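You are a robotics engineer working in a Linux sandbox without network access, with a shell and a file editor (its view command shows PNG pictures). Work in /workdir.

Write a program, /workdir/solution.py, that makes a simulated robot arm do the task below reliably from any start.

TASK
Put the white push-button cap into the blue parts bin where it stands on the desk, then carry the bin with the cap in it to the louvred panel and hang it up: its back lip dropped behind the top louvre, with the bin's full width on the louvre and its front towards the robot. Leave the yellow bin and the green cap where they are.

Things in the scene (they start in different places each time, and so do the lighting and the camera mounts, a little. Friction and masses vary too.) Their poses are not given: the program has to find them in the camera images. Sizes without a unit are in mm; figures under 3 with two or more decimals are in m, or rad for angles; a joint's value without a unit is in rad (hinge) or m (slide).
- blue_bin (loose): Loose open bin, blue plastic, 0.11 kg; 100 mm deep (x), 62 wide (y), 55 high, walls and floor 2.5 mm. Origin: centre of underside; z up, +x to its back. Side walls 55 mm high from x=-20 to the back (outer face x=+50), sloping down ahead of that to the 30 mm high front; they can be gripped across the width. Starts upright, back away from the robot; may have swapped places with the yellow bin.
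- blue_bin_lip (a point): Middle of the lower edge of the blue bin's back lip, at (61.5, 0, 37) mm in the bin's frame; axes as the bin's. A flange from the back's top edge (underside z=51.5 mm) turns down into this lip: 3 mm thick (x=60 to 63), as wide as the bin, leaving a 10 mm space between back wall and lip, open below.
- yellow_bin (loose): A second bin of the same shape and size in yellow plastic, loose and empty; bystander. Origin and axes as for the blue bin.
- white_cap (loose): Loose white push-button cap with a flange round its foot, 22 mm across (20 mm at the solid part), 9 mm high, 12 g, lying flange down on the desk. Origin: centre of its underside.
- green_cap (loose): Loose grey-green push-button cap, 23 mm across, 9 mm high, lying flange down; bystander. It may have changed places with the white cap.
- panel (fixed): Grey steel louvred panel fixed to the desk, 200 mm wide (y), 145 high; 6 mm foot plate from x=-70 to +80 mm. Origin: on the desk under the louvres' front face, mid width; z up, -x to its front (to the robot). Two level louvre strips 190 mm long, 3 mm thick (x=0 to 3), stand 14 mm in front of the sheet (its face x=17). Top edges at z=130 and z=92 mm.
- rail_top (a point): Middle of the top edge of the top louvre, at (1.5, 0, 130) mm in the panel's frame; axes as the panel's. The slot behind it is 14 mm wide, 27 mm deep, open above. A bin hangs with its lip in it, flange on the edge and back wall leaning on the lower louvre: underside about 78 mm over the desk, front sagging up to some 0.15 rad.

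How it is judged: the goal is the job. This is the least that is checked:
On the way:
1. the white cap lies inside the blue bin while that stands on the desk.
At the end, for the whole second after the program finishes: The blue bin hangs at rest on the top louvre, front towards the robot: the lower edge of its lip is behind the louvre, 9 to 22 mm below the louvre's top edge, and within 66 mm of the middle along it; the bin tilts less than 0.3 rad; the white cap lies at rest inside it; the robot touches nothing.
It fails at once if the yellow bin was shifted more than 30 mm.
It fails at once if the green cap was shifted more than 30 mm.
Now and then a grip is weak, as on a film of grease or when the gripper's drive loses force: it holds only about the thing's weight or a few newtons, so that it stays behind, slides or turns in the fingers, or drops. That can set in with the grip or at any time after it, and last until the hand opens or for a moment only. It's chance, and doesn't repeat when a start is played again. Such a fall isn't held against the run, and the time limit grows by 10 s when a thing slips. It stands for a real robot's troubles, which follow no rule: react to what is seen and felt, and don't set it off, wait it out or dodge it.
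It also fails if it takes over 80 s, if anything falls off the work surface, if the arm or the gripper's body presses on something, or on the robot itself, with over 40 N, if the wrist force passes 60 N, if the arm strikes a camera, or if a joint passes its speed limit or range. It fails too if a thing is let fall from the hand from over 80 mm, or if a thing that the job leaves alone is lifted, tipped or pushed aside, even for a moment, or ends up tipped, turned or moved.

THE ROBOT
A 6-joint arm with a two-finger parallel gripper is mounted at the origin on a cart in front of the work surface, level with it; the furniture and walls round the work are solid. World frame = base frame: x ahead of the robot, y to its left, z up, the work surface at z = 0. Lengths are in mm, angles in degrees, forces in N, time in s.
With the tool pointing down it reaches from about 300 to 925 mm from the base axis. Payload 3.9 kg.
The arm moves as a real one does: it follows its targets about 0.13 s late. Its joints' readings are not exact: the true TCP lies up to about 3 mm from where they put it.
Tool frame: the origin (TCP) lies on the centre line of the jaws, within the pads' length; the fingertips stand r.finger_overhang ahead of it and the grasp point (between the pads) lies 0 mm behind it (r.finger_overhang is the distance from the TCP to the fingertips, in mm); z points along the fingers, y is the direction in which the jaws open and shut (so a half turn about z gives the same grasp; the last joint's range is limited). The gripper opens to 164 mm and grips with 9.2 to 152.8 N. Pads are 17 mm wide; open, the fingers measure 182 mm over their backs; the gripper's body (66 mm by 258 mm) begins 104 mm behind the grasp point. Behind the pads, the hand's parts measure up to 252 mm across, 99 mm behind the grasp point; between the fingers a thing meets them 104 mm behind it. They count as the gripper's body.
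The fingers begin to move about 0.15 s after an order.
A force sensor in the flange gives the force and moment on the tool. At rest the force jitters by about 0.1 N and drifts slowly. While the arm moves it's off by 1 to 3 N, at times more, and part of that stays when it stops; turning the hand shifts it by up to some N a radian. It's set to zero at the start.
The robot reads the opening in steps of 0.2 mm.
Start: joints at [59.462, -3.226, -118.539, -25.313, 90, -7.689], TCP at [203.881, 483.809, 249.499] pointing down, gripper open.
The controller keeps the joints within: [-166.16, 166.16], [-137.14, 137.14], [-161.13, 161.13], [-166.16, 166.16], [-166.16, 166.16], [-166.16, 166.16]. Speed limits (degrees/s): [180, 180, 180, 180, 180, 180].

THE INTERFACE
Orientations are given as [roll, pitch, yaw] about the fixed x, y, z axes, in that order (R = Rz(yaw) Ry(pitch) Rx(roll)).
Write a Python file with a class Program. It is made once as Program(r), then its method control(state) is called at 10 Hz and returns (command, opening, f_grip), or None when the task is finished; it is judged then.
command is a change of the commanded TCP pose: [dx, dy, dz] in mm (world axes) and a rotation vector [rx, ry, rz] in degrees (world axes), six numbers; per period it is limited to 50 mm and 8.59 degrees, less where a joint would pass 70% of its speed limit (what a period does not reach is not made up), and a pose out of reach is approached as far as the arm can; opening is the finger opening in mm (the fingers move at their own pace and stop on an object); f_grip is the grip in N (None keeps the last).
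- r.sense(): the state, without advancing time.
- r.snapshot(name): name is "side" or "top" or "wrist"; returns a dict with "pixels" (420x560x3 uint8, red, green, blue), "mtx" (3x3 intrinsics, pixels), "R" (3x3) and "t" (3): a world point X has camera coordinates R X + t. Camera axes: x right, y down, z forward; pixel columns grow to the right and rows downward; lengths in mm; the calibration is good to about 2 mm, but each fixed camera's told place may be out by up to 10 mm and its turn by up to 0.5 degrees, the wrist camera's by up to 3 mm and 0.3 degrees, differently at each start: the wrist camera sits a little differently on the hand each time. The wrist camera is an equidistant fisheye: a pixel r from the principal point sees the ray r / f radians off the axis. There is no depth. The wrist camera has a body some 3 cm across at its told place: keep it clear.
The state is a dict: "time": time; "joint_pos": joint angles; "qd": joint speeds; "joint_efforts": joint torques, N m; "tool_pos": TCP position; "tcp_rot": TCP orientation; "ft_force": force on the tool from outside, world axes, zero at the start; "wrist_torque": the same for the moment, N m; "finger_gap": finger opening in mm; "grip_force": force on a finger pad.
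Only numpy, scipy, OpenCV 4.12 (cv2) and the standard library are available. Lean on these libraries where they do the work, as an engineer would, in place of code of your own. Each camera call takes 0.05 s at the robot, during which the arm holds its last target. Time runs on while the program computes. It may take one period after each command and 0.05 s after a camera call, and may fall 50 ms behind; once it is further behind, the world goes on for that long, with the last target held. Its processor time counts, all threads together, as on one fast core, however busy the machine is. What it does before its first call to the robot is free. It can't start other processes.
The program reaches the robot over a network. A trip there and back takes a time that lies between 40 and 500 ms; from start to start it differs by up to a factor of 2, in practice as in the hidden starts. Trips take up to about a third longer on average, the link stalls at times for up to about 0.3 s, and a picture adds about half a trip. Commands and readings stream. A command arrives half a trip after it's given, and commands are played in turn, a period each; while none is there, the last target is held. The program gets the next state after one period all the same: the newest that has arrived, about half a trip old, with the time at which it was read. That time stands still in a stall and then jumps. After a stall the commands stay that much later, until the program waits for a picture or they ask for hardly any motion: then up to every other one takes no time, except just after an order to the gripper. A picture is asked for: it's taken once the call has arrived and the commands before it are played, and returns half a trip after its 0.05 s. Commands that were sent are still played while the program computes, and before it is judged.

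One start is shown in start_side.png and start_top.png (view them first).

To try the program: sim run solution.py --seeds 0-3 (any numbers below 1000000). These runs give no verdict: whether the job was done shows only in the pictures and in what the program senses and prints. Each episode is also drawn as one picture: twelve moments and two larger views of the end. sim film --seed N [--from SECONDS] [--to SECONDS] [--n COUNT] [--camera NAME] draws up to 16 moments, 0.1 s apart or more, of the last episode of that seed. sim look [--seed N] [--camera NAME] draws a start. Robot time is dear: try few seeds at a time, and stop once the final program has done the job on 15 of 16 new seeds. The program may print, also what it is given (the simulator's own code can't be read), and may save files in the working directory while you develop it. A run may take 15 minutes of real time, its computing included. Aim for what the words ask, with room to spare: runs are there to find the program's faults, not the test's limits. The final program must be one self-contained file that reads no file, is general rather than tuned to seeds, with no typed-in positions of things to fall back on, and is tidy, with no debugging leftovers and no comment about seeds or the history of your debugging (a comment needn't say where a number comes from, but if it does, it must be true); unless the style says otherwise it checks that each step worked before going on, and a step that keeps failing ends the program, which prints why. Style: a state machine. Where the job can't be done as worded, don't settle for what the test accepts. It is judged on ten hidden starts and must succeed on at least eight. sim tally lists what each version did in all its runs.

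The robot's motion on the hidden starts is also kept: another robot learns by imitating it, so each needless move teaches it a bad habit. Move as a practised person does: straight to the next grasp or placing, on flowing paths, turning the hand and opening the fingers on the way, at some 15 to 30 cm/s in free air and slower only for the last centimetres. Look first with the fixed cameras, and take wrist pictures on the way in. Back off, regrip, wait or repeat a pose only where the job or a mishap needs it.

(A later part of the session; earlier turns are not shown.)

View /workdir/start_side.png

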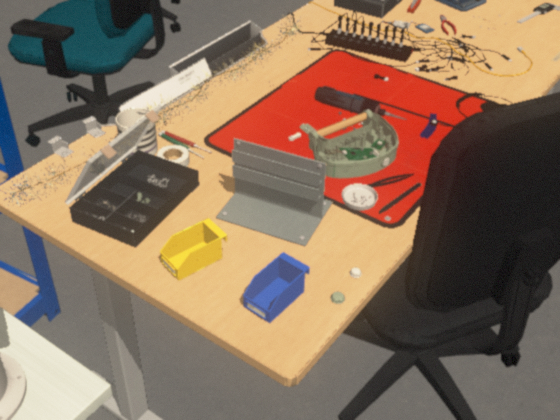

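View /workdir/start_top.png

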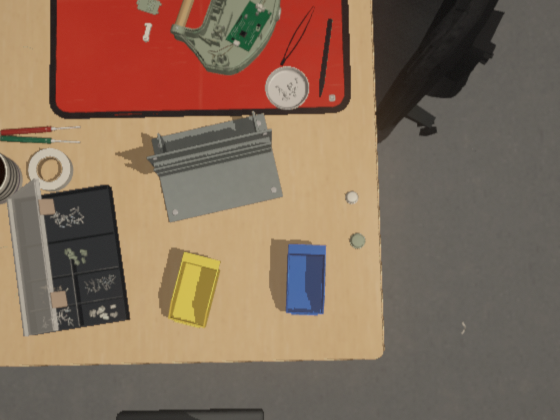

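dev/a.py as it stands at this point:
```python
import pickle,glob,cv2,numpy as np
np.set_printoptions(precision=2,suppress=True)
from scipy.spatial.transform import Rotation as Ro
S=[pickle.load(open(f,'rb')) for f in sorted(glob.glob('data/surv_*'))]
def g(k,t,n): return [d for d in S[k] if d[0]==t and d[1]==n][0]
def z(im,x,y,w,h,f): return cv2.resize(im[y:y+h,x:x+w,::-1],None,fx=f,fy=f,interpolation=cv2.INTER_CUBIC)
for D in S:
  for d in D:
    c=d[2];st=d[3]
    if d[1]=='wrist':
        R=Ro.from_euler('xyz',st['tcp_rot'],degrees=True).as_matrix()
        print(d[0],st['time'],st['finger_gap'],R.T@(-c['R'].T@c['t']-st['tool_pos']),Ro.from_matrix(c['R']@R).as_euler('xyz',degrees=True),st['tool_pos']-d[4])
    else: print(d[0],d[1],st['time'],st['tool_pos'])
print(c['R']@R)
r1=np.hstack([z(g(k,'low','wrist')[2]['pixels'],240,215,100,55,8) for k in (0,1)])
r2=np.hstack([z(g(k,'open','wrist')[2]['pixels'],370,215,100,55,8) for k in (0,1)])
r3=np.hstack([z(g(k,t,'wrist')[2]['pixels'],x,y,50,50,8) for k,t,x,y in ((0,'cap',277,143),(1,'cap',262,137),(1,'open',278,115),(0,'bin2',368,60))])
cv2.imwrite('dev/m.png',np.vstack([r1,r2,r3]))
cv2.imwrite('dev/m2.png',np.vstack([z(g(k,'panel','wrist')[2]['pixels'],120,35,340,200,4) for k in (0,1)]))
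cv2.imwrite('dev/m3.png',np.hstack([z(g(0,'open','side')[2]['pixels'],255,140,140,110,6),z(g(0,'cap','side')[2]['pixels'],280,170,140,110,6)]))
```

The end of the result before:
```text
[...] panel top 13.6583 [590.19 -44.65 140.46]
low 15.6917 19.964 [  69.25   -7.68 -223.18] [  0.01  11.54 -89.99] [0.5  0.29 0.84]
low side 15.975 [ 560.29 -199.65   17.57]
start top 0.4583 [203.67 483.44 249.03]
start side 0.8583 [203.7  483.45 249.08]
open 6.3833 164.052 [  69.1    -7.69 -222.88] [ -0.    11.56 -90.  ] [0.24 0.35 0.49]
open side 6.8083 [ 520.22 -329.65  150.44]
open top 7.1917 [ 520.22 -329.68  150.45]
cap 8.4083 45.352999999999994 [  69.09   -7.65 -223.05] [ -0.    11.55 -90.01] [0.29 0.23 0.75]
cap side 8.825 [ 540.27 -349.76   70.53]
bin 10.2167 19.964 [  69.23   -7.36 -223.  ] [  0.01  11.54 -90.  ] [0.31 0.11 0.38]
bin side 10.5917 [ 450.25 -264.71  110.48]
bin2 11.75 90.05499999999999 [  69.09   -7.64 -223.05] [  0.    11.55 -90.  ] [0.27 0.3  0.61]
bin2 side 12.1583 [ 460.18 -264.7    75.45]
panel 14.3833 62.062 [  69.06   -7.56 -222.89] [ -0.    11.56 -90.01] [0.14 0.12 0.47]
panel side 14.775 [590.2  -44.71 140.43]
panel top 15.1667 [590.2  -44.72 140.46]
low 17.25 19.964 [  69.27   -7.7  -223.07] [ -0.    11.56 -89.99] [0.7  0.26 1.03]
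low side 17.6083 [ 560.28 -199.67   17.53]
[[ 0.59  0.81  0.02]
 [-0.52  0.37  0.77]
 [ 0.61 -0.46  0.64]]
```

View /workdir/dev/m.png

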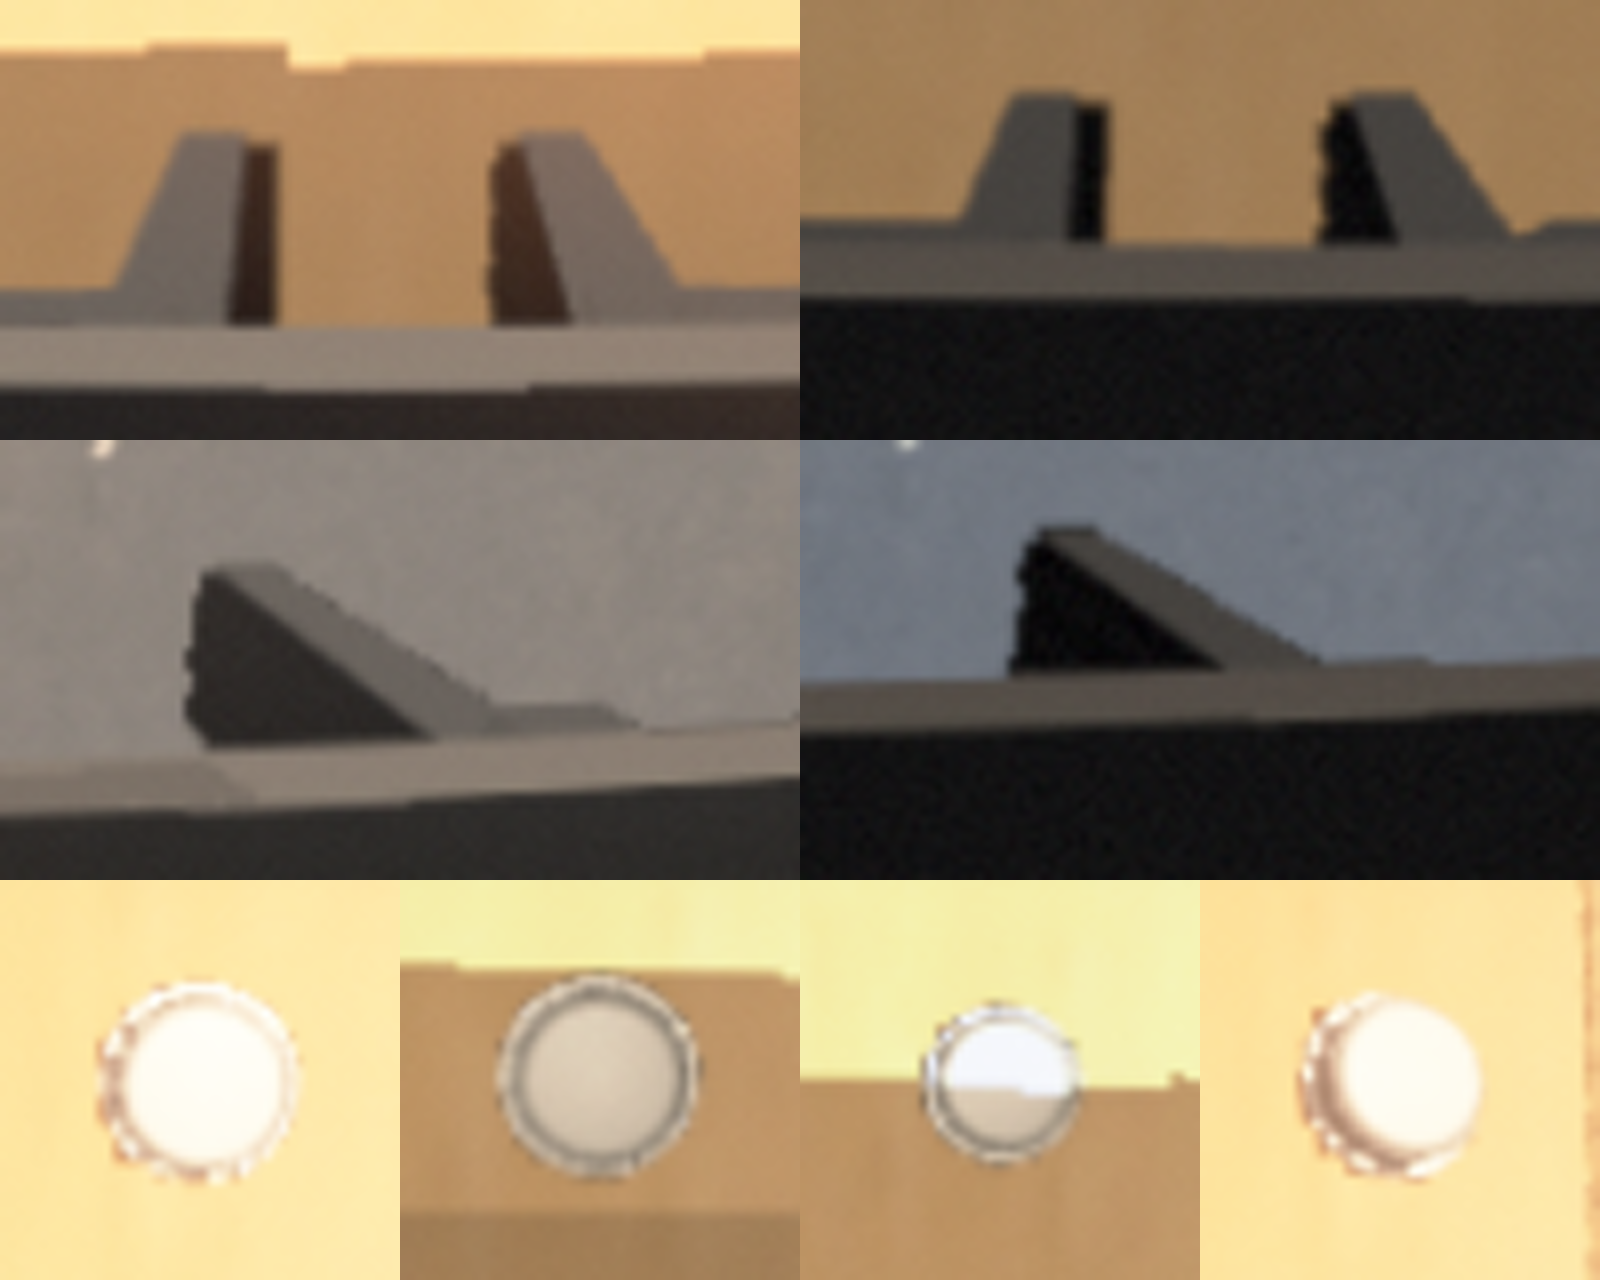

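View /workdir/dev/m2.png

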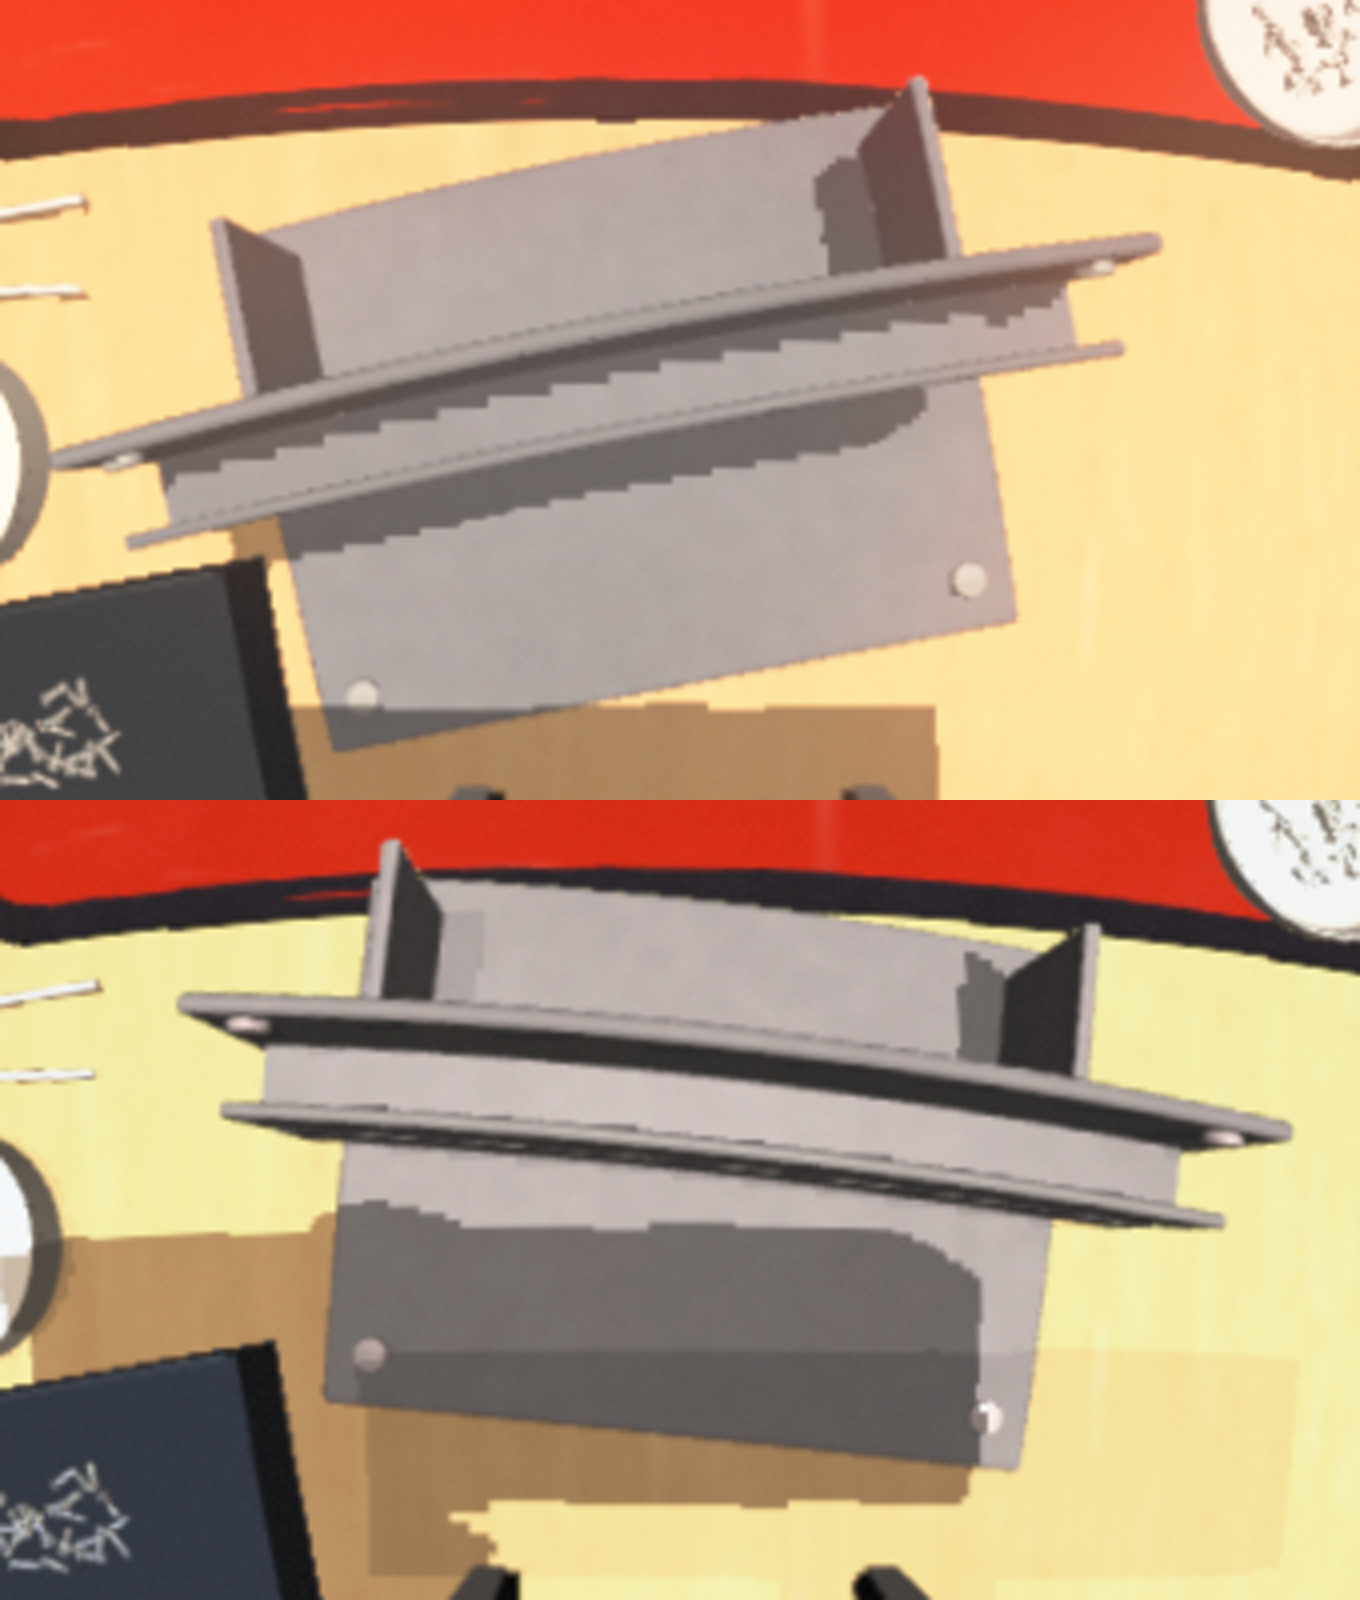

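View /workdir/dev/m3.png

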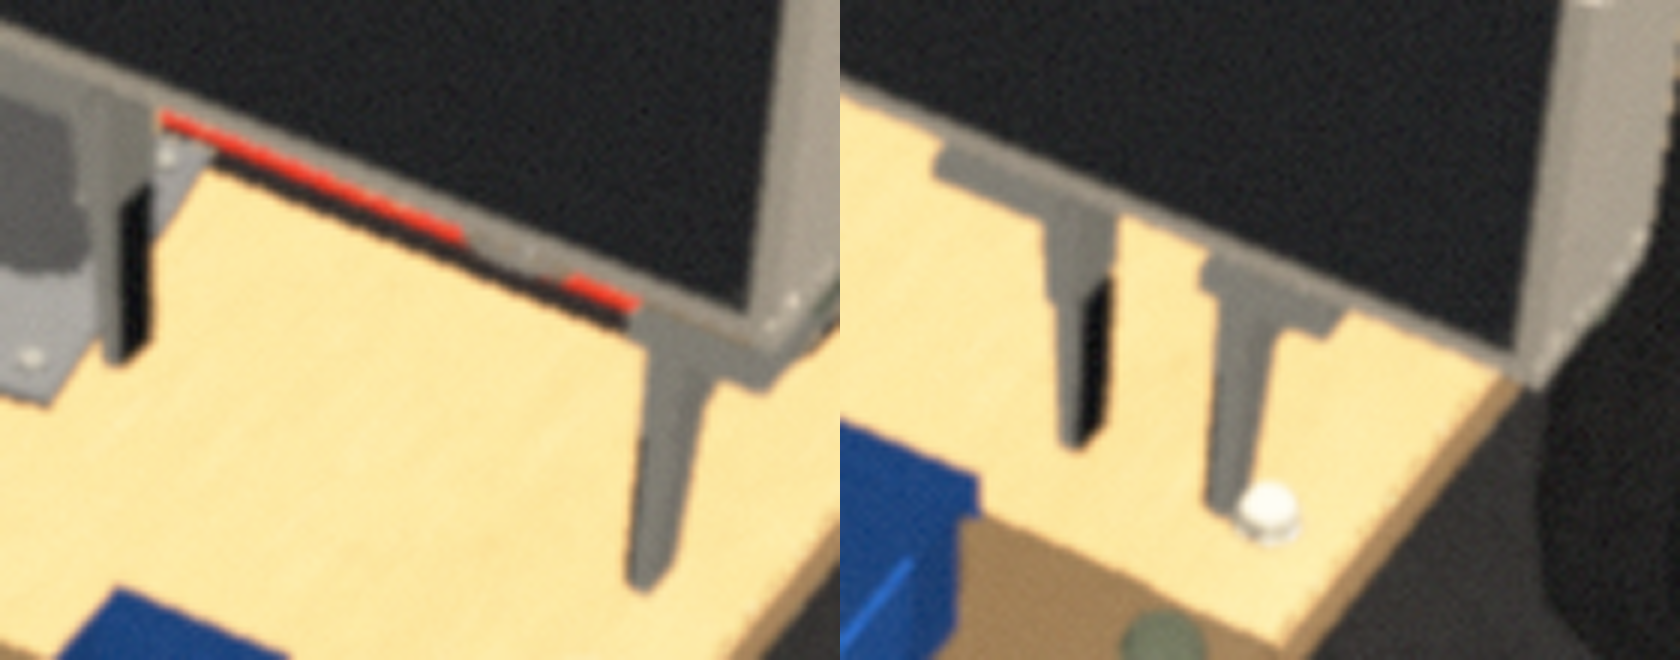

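```bash
cd /workdir; cat > dev/part1.py <<'E'
"""Put the white cap into the blue bin, then hang the bin on the top louvre.

The top camera gives the rough layout.  The wrist camera, calibrated against the
fingertips, refines each thing just before it is needed, by fitting the outline of
its known shape.  Lengths are in mm, angles in rad; poses are 4x4 matrices.
"""
import itertools

import cv2
import numpy as np
from scipy.interpolate import BSpline
from scipy.ndimage import gaussian_filter1d
from scipy.spatial.transform import Rotation, Slerp

cv2.setNumThreads(1)


# ---------------------------------------------------------------- geometry

def pose(xyz=(0, 0, 0), yaw=0.0, pitch=0.0, roll=0.0):
    T = np.eye(4)
    T[:3, :3] = Rotation.from_euler("xyz", [roll, pitch, yaw]).as_matrix()
    T[:3, 3] = xyz
    return T


def shifted(T, offset):
    """T moved by an offset in world axes."""
    return pose(offset) @ T


def apply(T, points):
    return np.asarray(points, float) @ T[:3, :3].T + T[:3, 3]


def yaw_of(T):
    return np.arctan2(T[1, 0], T[0, 0])


def tilt_of(T):
    return np.arccos(min(abs(T[2, 2]), 1.0))


def wrap(angle):
    return (angle + np.pi) % (2 * np.pi) - np.pi


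def hand_down(xyz, yaw):
    """Tool pose pointing down, the wrist camera on the side that yaw points to."""
    return pose(xyz, yaw, roll=np.pi)


inv = np.linalg.inv


def prism(profile, y0, y1):
    """The two end faces of a convex (x, z) profile drawn out along y."""
    return np.array([[(x, y, z) for x, z in profile] for y in (y0, y1)], float)


def box(x0, x1, y0, y1, z0, z1):
    return prism([(x0, z0), (x1, z0), (x1, z1), (x0, z1)], y0, y1)


def cylinder(radius, z0, z1):
    angles = np.linspace(0, 2 * np.pi, 16, endpoint=False)
    return np.array([[(radius * np.cos(a), radius * np.sin(a), z) for a in angles] for z in (z0, z1)])


class Shape:
    """A union of convex prisms, with points sampled along their edges."""

    def __init__(self, parts, spacing):
        self.parts = [part.reshape(-1, 3) for part in parts]
        points, tangents = [], []
        for a, b in parts:
            ends = np.vstack([np.roll(a, 1, 0), np.roll(b, 1, 0), b])
            for p, q in zip(np.vstack([a, b, a]), ends):
                length = np.linalg.norm(q - p)
                n = max(1, round(length / spacing))
                points.append(p + np.outer((np.arange(n) + 0.5) / n, q - p))
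                tangents.append(np.tile((q - p) / length, (n, 1)))
        self.points, self.tangents = np.vstack(points), np.vstack(tangents)
        self.corners = np.vstack(self.parts)


BIN_WIDTH, CAP_WIDTH = 62.0, 20.0
BIN_PROFILE = [(-50, 0), (50, 0), (50, 55), (-20, 55), (-50, 30)]
BIN = Shape([prism(BIN_PROFILE, -31, -28.5), prism(BIN_PROFILE, 28.5, 31),
             box(-50, 50, -31, 31, 0, 2.5), box(-50, -47.5, -31, 31, 0, 30),
             box(47.5, 50, -31, 31, 0, 55), box(50, 63, -31, 31, 51.5, 55),
             box(60, 63, -31, 31, 37, 55)], 3.0)
CAP = Shape([cylinder(11, 0, 1.5), cylinder(9, 0, 9)], 3.0)
PANEL = Shape([box(-70, 80, -100, 100, 0, 6), box(17, 21, -100, 100, 6, 145),
               box(0, 3, -95, 95, 100, 130), box(3, 17, -95, 95, 100, 103),
               box(0, 3, -95, 95, 62, 92), box(3, 17, -95, 95, 62, 65),
               box(21, 76, -92, -88, 6, 80), box(21, 76, 88, 92, 6, 80)], 4.0)


def finger_parts(gap, tip):
    """Pads and fingers in the tool frame."""
    h = gap / 2
    return [box(-x, x, side * (h + y0), side * (h + y1), z0, tip)
            for side in (-1, 1) for x, y0, y1, z0 in ((8.5, 0, 3, -45), (9.5, 3, 9, -99))]


# ---------------------------------------------------------------- vision

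def blueness(rgb):
    r, g, b = np.moveaxis(rgb, -1, 0)
    return np.clip((b - r) / (r + g + b + 30) / 0.25, 0, 1)


def yellowness(rgb):
    r, g, b = np.moveaxis(rgb, -1, 0)
    return np.clip(((np.minimum(r, g) - b) / (np.maximum(r, g) + 10) - 0.25) / 0.25, 0, 1)


def greyness(rgb):
    """High on neutral colours, low on the wooden desk, lit or shaded."""
    r, g, b = np.moveaxis(rgb, -1, 0)
    return np.clip(1 - (np.maximum(r, g) - b) / (r + g + b + 30) / 0.12, 0, 1.2)


def darkness(rgb):
    return -np.log(rgb.mean(-1) + 20)


def whiteness(rgb):
    return np.log(rgb.min(-1) + 20)


class View:
    """A picture as a pinhole camera sees it, with a mask of the pixels that show the scene."""

    def __init__(self, pixels, K, R, t, free=None):
        self.rgb = pixels.astype(np.float32)
        self.K, self.R, self.t = K, R, t
        self.free = np.ones(pixels.shape[:2], np.uint8) if free is None else free

    @classmethod
    def from_fisheye(cls, shot):
        f = shot["mtx"][0, 0]
        K = np.array([[f, 0, 380], [0, f, 270], [0, 0, 1]])
        maps = cv2.fisheye.initUndistortRectifyMap(shot["mtx"], np.zeros(4), np.eye(3), K, (760, 340), cv2.CV_32FC1)
        free = cv2.remap(np.ones(shot["pixels"].shape[:2], np.uint8), *maps, cv2.INTER_NEAREST)
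        return cls(cv2.remap(shot["pixels"], *maps, cv2.INTER_LINEAR), K, shot["R"], shot["t"], free)

    def project(self, points):
        p = (points @ self.R.T + self.t) @ self.K.T
        return p[..., :2] / np.maximum(p[..., 2:], 1.0)

    def to_plane(self, uv, z):
        """Where the rays of pixels meet the level plane at height z."""
        origin = -self.R.T @ self.t
        rays = np.c_[uv, np.ones(len(uv))] @ inv(self.K).T @ self.R
        return origin + rays * ((z - origin[2]) / rays[:, 2:])

    def sample(self, uv):
        """Colours at an array of pixels, and whether each shows the scene."""
        uv = uv.astype(np.float32)
        return (cv2.remap(self.rgb, uv, None, cv2.INTER_LINEAR),
                cv2.remap(self.free, uv, None, cv2.INTER_NEAREST) > 0)

    def plan(self, centre, half, z, step):
        """The plane at height z round centre as a map: world points, colours, visibility."""
        axis = np.arange(-half, half + step / 2, step)
        x, y = np.meshgrid(centre[0] + axis, centre[1] + axis)
        grid = np.dstack([x, y, np.full_like(x, z)])
        return (grid, *self.sample(self.project(grid)))

    def hulls(self, parts, T):
        return [cv2.convexHull(self.project(apply(T, part.reshape(-1, 3))).astype(np.float32))[:, 0]
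                for part in parts]

    def silhouette(self, parts, T):
        mask = np.zeros_like(self.free)
        for hull in self.hulls(parts, T):
            cv2.fillConvexPoly(mask, np.round(np.clip(hull, -8000, 8000) * 4).astype(np.int32), 1, shift=2)
        return mask

    def hide(self, parts, T, margin=3):
        """Leave the pixels covered by these parts out of later fits."""
        kernel = np.ones((2 * margin + 1,) * 2, np.uint8)
        self.free = self.free & (1 - cv2.dilate(self.silhouette(parts, T), kernel))


def outline(view, shape, T):
    """The shape's edge points on its silhouette, their pixels and outward normals."""
    uv = view.project(apply(T, shape.points))
    along = view.project(apply(T, shape.points + shape.tangents)) - uv
    length = np.linalg.norm(along, axis=1, keepdims=True)
    normal = along[:, ::-1] * (1, -1) / np.maximum(length, 1e-9)
    probes = np.vstack([uv + 0.1 * normal, uv - 0.1 * normal])
    covered = np.zeros(len(probes), bool)
    for hull in view.hulls(shape.parts, T):
        inward = (np.roll(hull, -1, 0) - hull)[:, ::-1] * (-1, 1)
        covered |= (inward @ probes.T >= (inward * hull).sum(1)[:, None]).all(0)
    ahead, behind = covered.reshape(2, -1)
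    normal[ahead] *= -1
    keep = (ahead != behind) & (length[:, 0] > 0.3 * np.median(length))
    return shape.points[keep], uv[keep], normal[keep]


def find_edges(view, member, uv, normal, reach):
    """Along each normal, the offset at which member drops: offsets, visible, found."""
    s = np.arange(-reach - 2, reach + 2.1, 0.5)
    rgb, free = view.sample(uv[:, None] + s[:, None] * normal[:, None])
    level = member(rgb)
    drop = (level[:, :-4] - level[:, 4:]) * (free[:, :-4] & free[:, 4:])
    best = np.argmax(drop * np.exp(-0.5 * (s[2:-2] / (reach + 1)) ** 2), axis=1)
    rows = np.arange(len(uv))[:, None]
    window = np.clip(best[:, None] + np.arange(-1, 5), 0, len(s) - 2)
    change = np.linalg.norm(np.diff(rgb, axis=1), axis=2)[rows, window] ** 2 + 1e-6
    offset = (change * (s[window] + 0.25)).sum(1) / change.sum(1)
    visible = free[:, np.abs(s) <= 2].all(1)
    return offset, visible, visible & (drop[rows[:, 0], best] > 0.2)


def fit(view, shape, member, guess, sigma, reaches=(8, 4, 2)):
    """Fit a shape's outline to the edge of the region where member is high.

    sigma is the uncertainty of guess along and about its own axes.  Returns the pose
    and the share of the visible outline that lies on an edge.
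    """
    def at(x):
        return guess @ pose(x[:3], x[5], x[4], x[3])

    sigma = np.asarray(sigma, float)
    x, support = np.zeros(6), 0.0
    for reach in reaches:
        points, uv, normal = outline(view, shape, at(x))
        offset, visible, found = find_edges(view, member, uv, normal, reach)
        if found.sum() < 8:
            return at(x), 0.0
        points, uv, normal, offset = points[found], uv[found], normal[found], offset[found]
        J = np.column_stack([((view.project(apply(at(x + d), points)) - uv) * normal).sum(1)
                             for d in np.diag(sigma * 1e-3)]) * 1e3
        step = np.zeros(6)
        for scale in np.geomspace(reach, max(reach / 4, 0.5), 5):
            weight = 1 / (1 + ((offset - J @ step) / scale) ** 2)
            step = np.linalg.solve(J.T * weight @ J + np.eye(6), J.T * weight @ offset - x / sigma)
        x = x + step * sigma
        support = (np.abs(offset - J @ step) < 1.0).sum() / visible.sum()
    return at(x), support


def best_fit(view, shape, member, guesses, sigma, reaches=(8, 4, 2), enough=1.0):
    """The best supported fit from several guesses; stops at one that is good enough."""
    best = None, 0.0
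    for guess in guesses:
        best = max(best, fit(view, shape, member, guess, sigma, reaches), key=lambda f: f[1])
        if best[1] >= enough:
            break
    return best


ON_DESK = (15, 15, 2, 0.005, 0.005, 0.2)


def find_bin(view, member, yaw, sigma=ON_DESK):
    """An upright bin of this colour anywhere in the view, its back within 90 degrees of yaw."""
    mask = cv2.morphologyEx(((member(view.rgb) > 0.6) & (view.free > 0)).astype(np.uint8),
                            cv2.MORPH_CLOSE, np.ones((3, 3), np.uint8))
    guesses = []
    for contour in cv2.findContours(mask, cv2.RETR_EXTERNAL, cv2.CHAIN_APPROX_SIMPLE)[0]:
        if cv2.contourArea(contour) < 500:
            continue
        centre, size, angle = cv2.minAreaRect(view.to_plane(contour[:, 0], 40)[:, :2].astype(np.float32))
        if 45 < min(size) < 110 and 85 < max(size) < 160:
            axis = np.radians(angle if size[0] > size[1] else angle + 90)
            guesses.append(pose((*centre, 0), yaw + wrap(2 * (axis - yaw)) / 2) @ pose((-7, 0, 0)))
    T, support = best_fit(view, BIN, member, guesses, sigma, (10, 6, 3, 2))
    return T if support > 0.6 else None


def find_panel(view):
    """The panel: a grey foot plate with desk ahead of it and beside it, facing the robot."""
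    step = 5.0
    centre = view.to_plane(view.K[None, :2, 2], 0)[0]
    grid, rgb, free = view.plan(centre, 520, 6, step)
    grey = np.minimum(greyness(rgb), 1) * np.clip(rgb.mean(-1) / 70, 0, 1)
    desk = (1 - np.minimum(greyness(rgb), 1)) * (rgb[..., 1] > 0.6 * rgb[..., 0]) * free
    u, v = np.meshgrid(*[np.arange(-160, 161, step)] * 2)
    peaks = []
    for yaw in np.radians(np.arange(-42, 43, 6)):
        x, y = u * np.cos(yaw) + v * np.sin(yaw), np.abs(v * np.cos(yaw) - u * np.sin(yaw))
        plate = (x > -70) & (x < 80) & (y < 100)
        ahead = (x > -90) & (x < -70) & (y < 100)
        beside = (x > -70) & (x < 30) & (y > 100) & (y < 120)
        score = (cv2.filter2D(grey, -1, plate / plate.sum())
                 * cv2.filter2D(desk, -1, ahead / ahead.sum() + beside / beside.sum()))
        _, top, _, (col, row) = cv2.minMaxLoc(score)
        peaks.append((top, pose((*grid[row, col, :2], 0), yaw)))
    guesses = [T for _, T in sorted(peaks, key=lambda p: -p[0])[:4]]
    T, support = best_fit(view, PANEL, greyness, guesses, ON_DESK, (6, 4, 2), enough=0.7)
    return T if support > 0.45 else None


def find_caps(view, centre, half, z=0.0, step=1.5):
    """Cap-sized discs round centre on a floor at height z, best first, keyed "white" and "green"."""
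    grid, rgb, free = view.plan(centre, half, z + 6, step)
    rgb = cv2.blur(rgb, (3, 3))
    rays = np.exp(2j * np.pi * np.arange(12) / 12)

    def ring(image, radius):
        shifts = radius / step * rays
        return np.stack([np.roll(image, (round(s.imag), round(s.real)), (0, 1)) for s in shifts])

    found = {"white": [], "green": []}
    for colour, level, least in (("white", whiteness(rgb), 0.12), ("green", greyness(rgb), 0.15)):
        contrast = (ring(level, 6) - ring(level, 15)) * ring(free, 15)
        score = cv2.blur(np.sort(contrast, axis=0)[2], (3, 3)) * free
        peaks = (score > least) & (score == cv2.dilate(score, np.ones((11, 11), np.uint8)))
        for row, col in sorted(np.argwhere(peaks), key=lambda p: -score[p[0], p[1]]):
            r, g, b = rgb[row, col] / (rgb[row, col].sum() + 1)
            if abs(r - b) < 0.14 and (g - (r + b) / 2 > 0.025) == (colour == "green"):
                found[colour].append(np.r_[grid[row, col, :2], z])
    return found


def on_wood(view, point):
    """Whether the surface round a cap-sized thing at this point is mostly the wooden desk."""
    rgb, _ = view.sample(view.project(point + cylinder(17, 0, 0)))
    return np.mean((greyness(rgb) < 0.5) & (rgb[..., 1] > 0.6 * rgb[..., 0])) > 0.55
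E
cat > dev/t1.py <<'E'
import pickle,glob,time,sys
exec(open('dev/part1.py').read())
exec(open('dev/draw.py').read())
np.set_printoptions(precision=2,suppress=True,linewidth=200)
S=[pickle.load(open(f,'rb')) for f in sorted(glob.glob('data/surv_*'))]
def g(k,t,n): return [d for d in S[k] if d[0]==t and d[1]==n][0]
out=[];o2=[]
for k in (0,1):
    c=g(k,'start','top')[2]; v=View(c['pixels'],c['mtx'],c['R'],c['t'])
    t=time.process_time(); B=find_bin(v,blueness,0);Y=find_bin(v,yellowness,0);t1=time.process_time();P=find_panel(v);t2=time.process_time()
    C=find_caps(v,B[:3,3],400,step=2);t3=time.process_time()
    print(t1-t,t2-t1,t3-t2,desc(B),desc(Y),desc(P),{n:[(p,on_wood(v,p)) for p in q] for n,q in C.items()})
    out.append(draw(v,[(BIN,B),(BIN,Y),(PANEL,P)],2)[100:700,100:800])
    for tag in('open','cap','bin','bin2','panel','low'):
        d=g(k,tag,'wrist'); w=View.from_fisheye(d[2]); st=d[3]
        tool=pose(st['tool_pos'],*np.radians(st['tcp_rot'][::-1]))
        w.hide([box(-30,30,-129,129,-160,-104)],tool,0)
        F=Shape(finger_parts(st['finger_gap'],11),1.0)
        T,s=fit(w,F,darkness,tool,(2,2,1,1e-3,1e-3,1e-3),(7,3,2))
        print(tag,'fingers',(inv(tool)@T)[:3,3],s)
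        w.t=w.t+w.R@(T[:3,3]-tool[:3,3])
        w.hide(finger_parts(st['finger_gap'],11),tool)
        t=time.process_time()
        Pw,s=fit(w,PANEL,greyness,P,(10,10,3,.006,.006,.05),(20,12,6,3,2));print('   panel',desc(Pw),s,time.process_time()-t)
        Bw,s=fit(w,BIN,blueness,B,(10,10,3,.006,.006,.05),(20,12,6,3,2));print('   bin',desc(Bw),s)
        print('   ',find_caps(w,[p for p in C['white'] if on_wood(v,p)][0],90))
        if tag in('panel','bin'): o2.append(draw(w,[(PANEL,Pw),(BIN,Bw),(F,tool)],3)[150:1020,450:1850] )
cv2.imwrite('dev/m.png',np.hstack(out));cv2.imwrite('dev/m2.png',np.vstack(o2[1::2]));cv2.imwrite('dev/m3.png',np.vstack(o2[::2]))
E
cat > dev/draw.py <<'E'
def desc(T):
    return None if T is None else np.r_[T[:3,3],np.degrees(Rotation.from_matrix(T[:3,:3]).as_euler('xyz'))].round(2)
def draw(v,items,f):
    im=cv2.resize(v.rgb[...,::-1].clip(0,255).astype(np.uint8),None,fx=f,fy=f,interpolation=cv2.INTER_CUBIC)
    for sh,T in items:
        if T is None: continue
        for p in outline(v,sh,T)[1]:
            if abs(p).max()<3000: cv2.circle(im,tuple(np.round(((p+.5)*f-.5)*4).astype(int).tolist()),4,(255,0,255),-1,cv2.LINE_AA,2)
    return im
E
python3 dev/t1.py
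```

View /workdir/dev/m2.png

View /workdir/dev/m3.png

```text
0.104604798 0.3740986369999999 0.9611323880000002 [ 438.96 -266.66   -0.86   -0.44    0.04    2.33] [432.56 -70.07  -0.28   0.31   0.06  -4.49] [653.48 -23.32  -2.5    0.1   -0.02  11.43] {'white': [(array([ 768.96, -302.66,    0.  ]), np.False_), (array([408.96,  97.34,   0.  ]), np.False_), (array([ 582.96, -350.66,    0.  ]), np.True_), (array([460.96,  85.34,   0.  ]), np.False_)], 'green': [(array([ 516.96, -350.66,    0.  ]), np.True_)]}
open fingers [-8.6  -1.22 -0.52] 0.6538461538461539
   panel [670.61 -31.76  -2.29  -0.17  -0.05  11.2 ] 0.8136645962732919 0.019646268999999883
   bin [ 452.19 -276.96   -4.45   -0.26    0.05    2.05] 1.0
    {'white': [array([ 599.46, -362.66,    0.  ])], 'green': [array([ 531.96, -365.66,    0.  ])]}
cap fingers [ 3.94 -2.59  0.  ] 0.3181818181818182
   panel [657.44 -33.46   0.36   0.05  -0.16  11.19] 0.975609756097561 0.01899104499999993
   bin [ 438.96 -266.66   -0.86   -0.44    0.04    2.33] 0.0
    {'white': [array([ 585.96, -364.16,    0.  ])], 'green': []}
bin fingers [-4.37  4.48 -0.26] 0.27702702702702703
   panel [667.94 -27.17  -1.7    0.05   0.04  11.31] 0.9896907216494846 0.019547903999999505
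   bin [ 449.41 -273.38   -1.91   -0.43    0.04    2.33] 1.0
    {'white': [array([ 594.96, -358.16,    0.  ])], 'green': [array([ 527.46, -361.16,    0.  ])]}
bin2 fingers [-12.57  -1.01   0.48] 0.625
   panel [656.08 -36.46  -1.32   0.18  -0.01  10.91] 0.3111111111111111 0.019613989000000664
   bin [ 456.8  -278.99   -0.27   -0.44    0.05    2.35] 1.0
    {'white': [array([ 603.96, -364.16,    0.  ])], 'green': [array([ 536.46, -365.66,    0.  ])]}
panel fingers [-6.93  3.21  0.04] 0.43
   panel [667.   -30.19  -0.38   0.2   -0.16  11.11] 0.7810457516339869 0.02029341600000034
   bin [ 438.96 -266.66   -0.86   -0.44    0.04    2.33] 0.0
    {'white': [array([ 594.96, -359.66,    0.  ])], 'green': []}
low fingers [3.56 5.1  0.25] 0.1724137931034483
   panel [656.84 -27.92   0.17   0.19  -0.14  11.11] 0.9908256880733946 0.01781841199999956
   bin [ 438.96 -266.66   -0.86   -0.44    0.04    2.33] 0.0
    {'white': [array([ 584.46, -359.66,    0.  ])], 'green': []}
0.02416952500000047 0.25474890599999966 0.47623079300000004 [431.44 -83.79  -0.95   0.4    0.02 -10.26] [ 430.14 -244.65   -0.62   -0.32    0.03  -15.22] [672.01 -54.39  -1.61   0.04  -0.13  -5.64] {'white': [(array([ 773.44, -317.79,    0.  ]), np.False_), (array([417.44,  86.21,   0.  ]), np.False_), (array([579.44, 154.21,   0.  ]), np.False_), (array([469.44,  72.21,   0.  ]), np.False_), (array([657.44, 200.21,   0.  ]), np.True_), (array([709.44,  40.21,   0.  ]), np.False_)], 'green': []}
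open fingers [ 0.66  0.79 -1.37] 0.7671232876712328
   panel [677.3  -53.01  -1.34  -0.52  -0.2   -5.96] 0.6923076923076923 0.014896981000000586
   bin [434.22 -81.71  -3.88   0.46  -0.02 -10.36] 0.9358974358974359
    {'white': [], 'green': []}
cap fingers [ 8.87 -0.43  0.  ] 0.27626459143968873
   panel [668.87 -52.76  -0.66   0.    -0.17  -5.78] 0.8421052631578947 0.014538615000000199
   bin [431.44 -83.79  -0.95   0.4    0.02 -10.26] 0.0
    {'white': [], 'green': []}
bin fingers [ 0.78  1.31 -1.36] 0.6069364161849711
   panel [677.8  -52.53  -3.04  -0.04  -0.15  -5.79] 0.9894736842105263 0.020186649999999418
   bin [434.25 -81.53  -5.38   0.41   0.12 -10.01] 0.952
    {'white': [], 'green': []}
bin2 fingers [ 0.53  0.97 -0.67] 0.7320261437908496
   panel [677.9  -52.68  -2.37   0.    -0.16  -5.84] 0.9879518072289156 0.01788938299999998
   bin [434.24 -82.08  -3.89   0.39   0.03 -10.04] 0.9375
    {'white': [], 'green': []}
panel fingers [ 0.96  0.95 -2.  ] 0.6474358974358975
   panel [674.6  -53.12  -2.69   0.19  -0.14  -5.86] 0.7419354838709677 0.013672634999999822
   bin [431.44 -83.79  -0.95   0.4    0.02 -10.26] 0.0
    {'white': [array([597.44, 260.21,   0.  ]), array([582.44, 159.71,   0.  ]), array([670.94, 149.21,   0.  ]), array([642.44, 158.21,   0.  ]), array([685.94, 158.21,   0.  ])], 'green': []}
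low fingers [ 0.88  0.9  -1.28] 0.5625
   panel [675.65 -53.29  -1.68  -0.05  -0.01  -5.79] 0.990990990990991 0.014061776000000137
   bin [431.44 -83.79  -0.95   0.4    0.02 -10.26] 0.0
    {'white': [], 'green': []}
```

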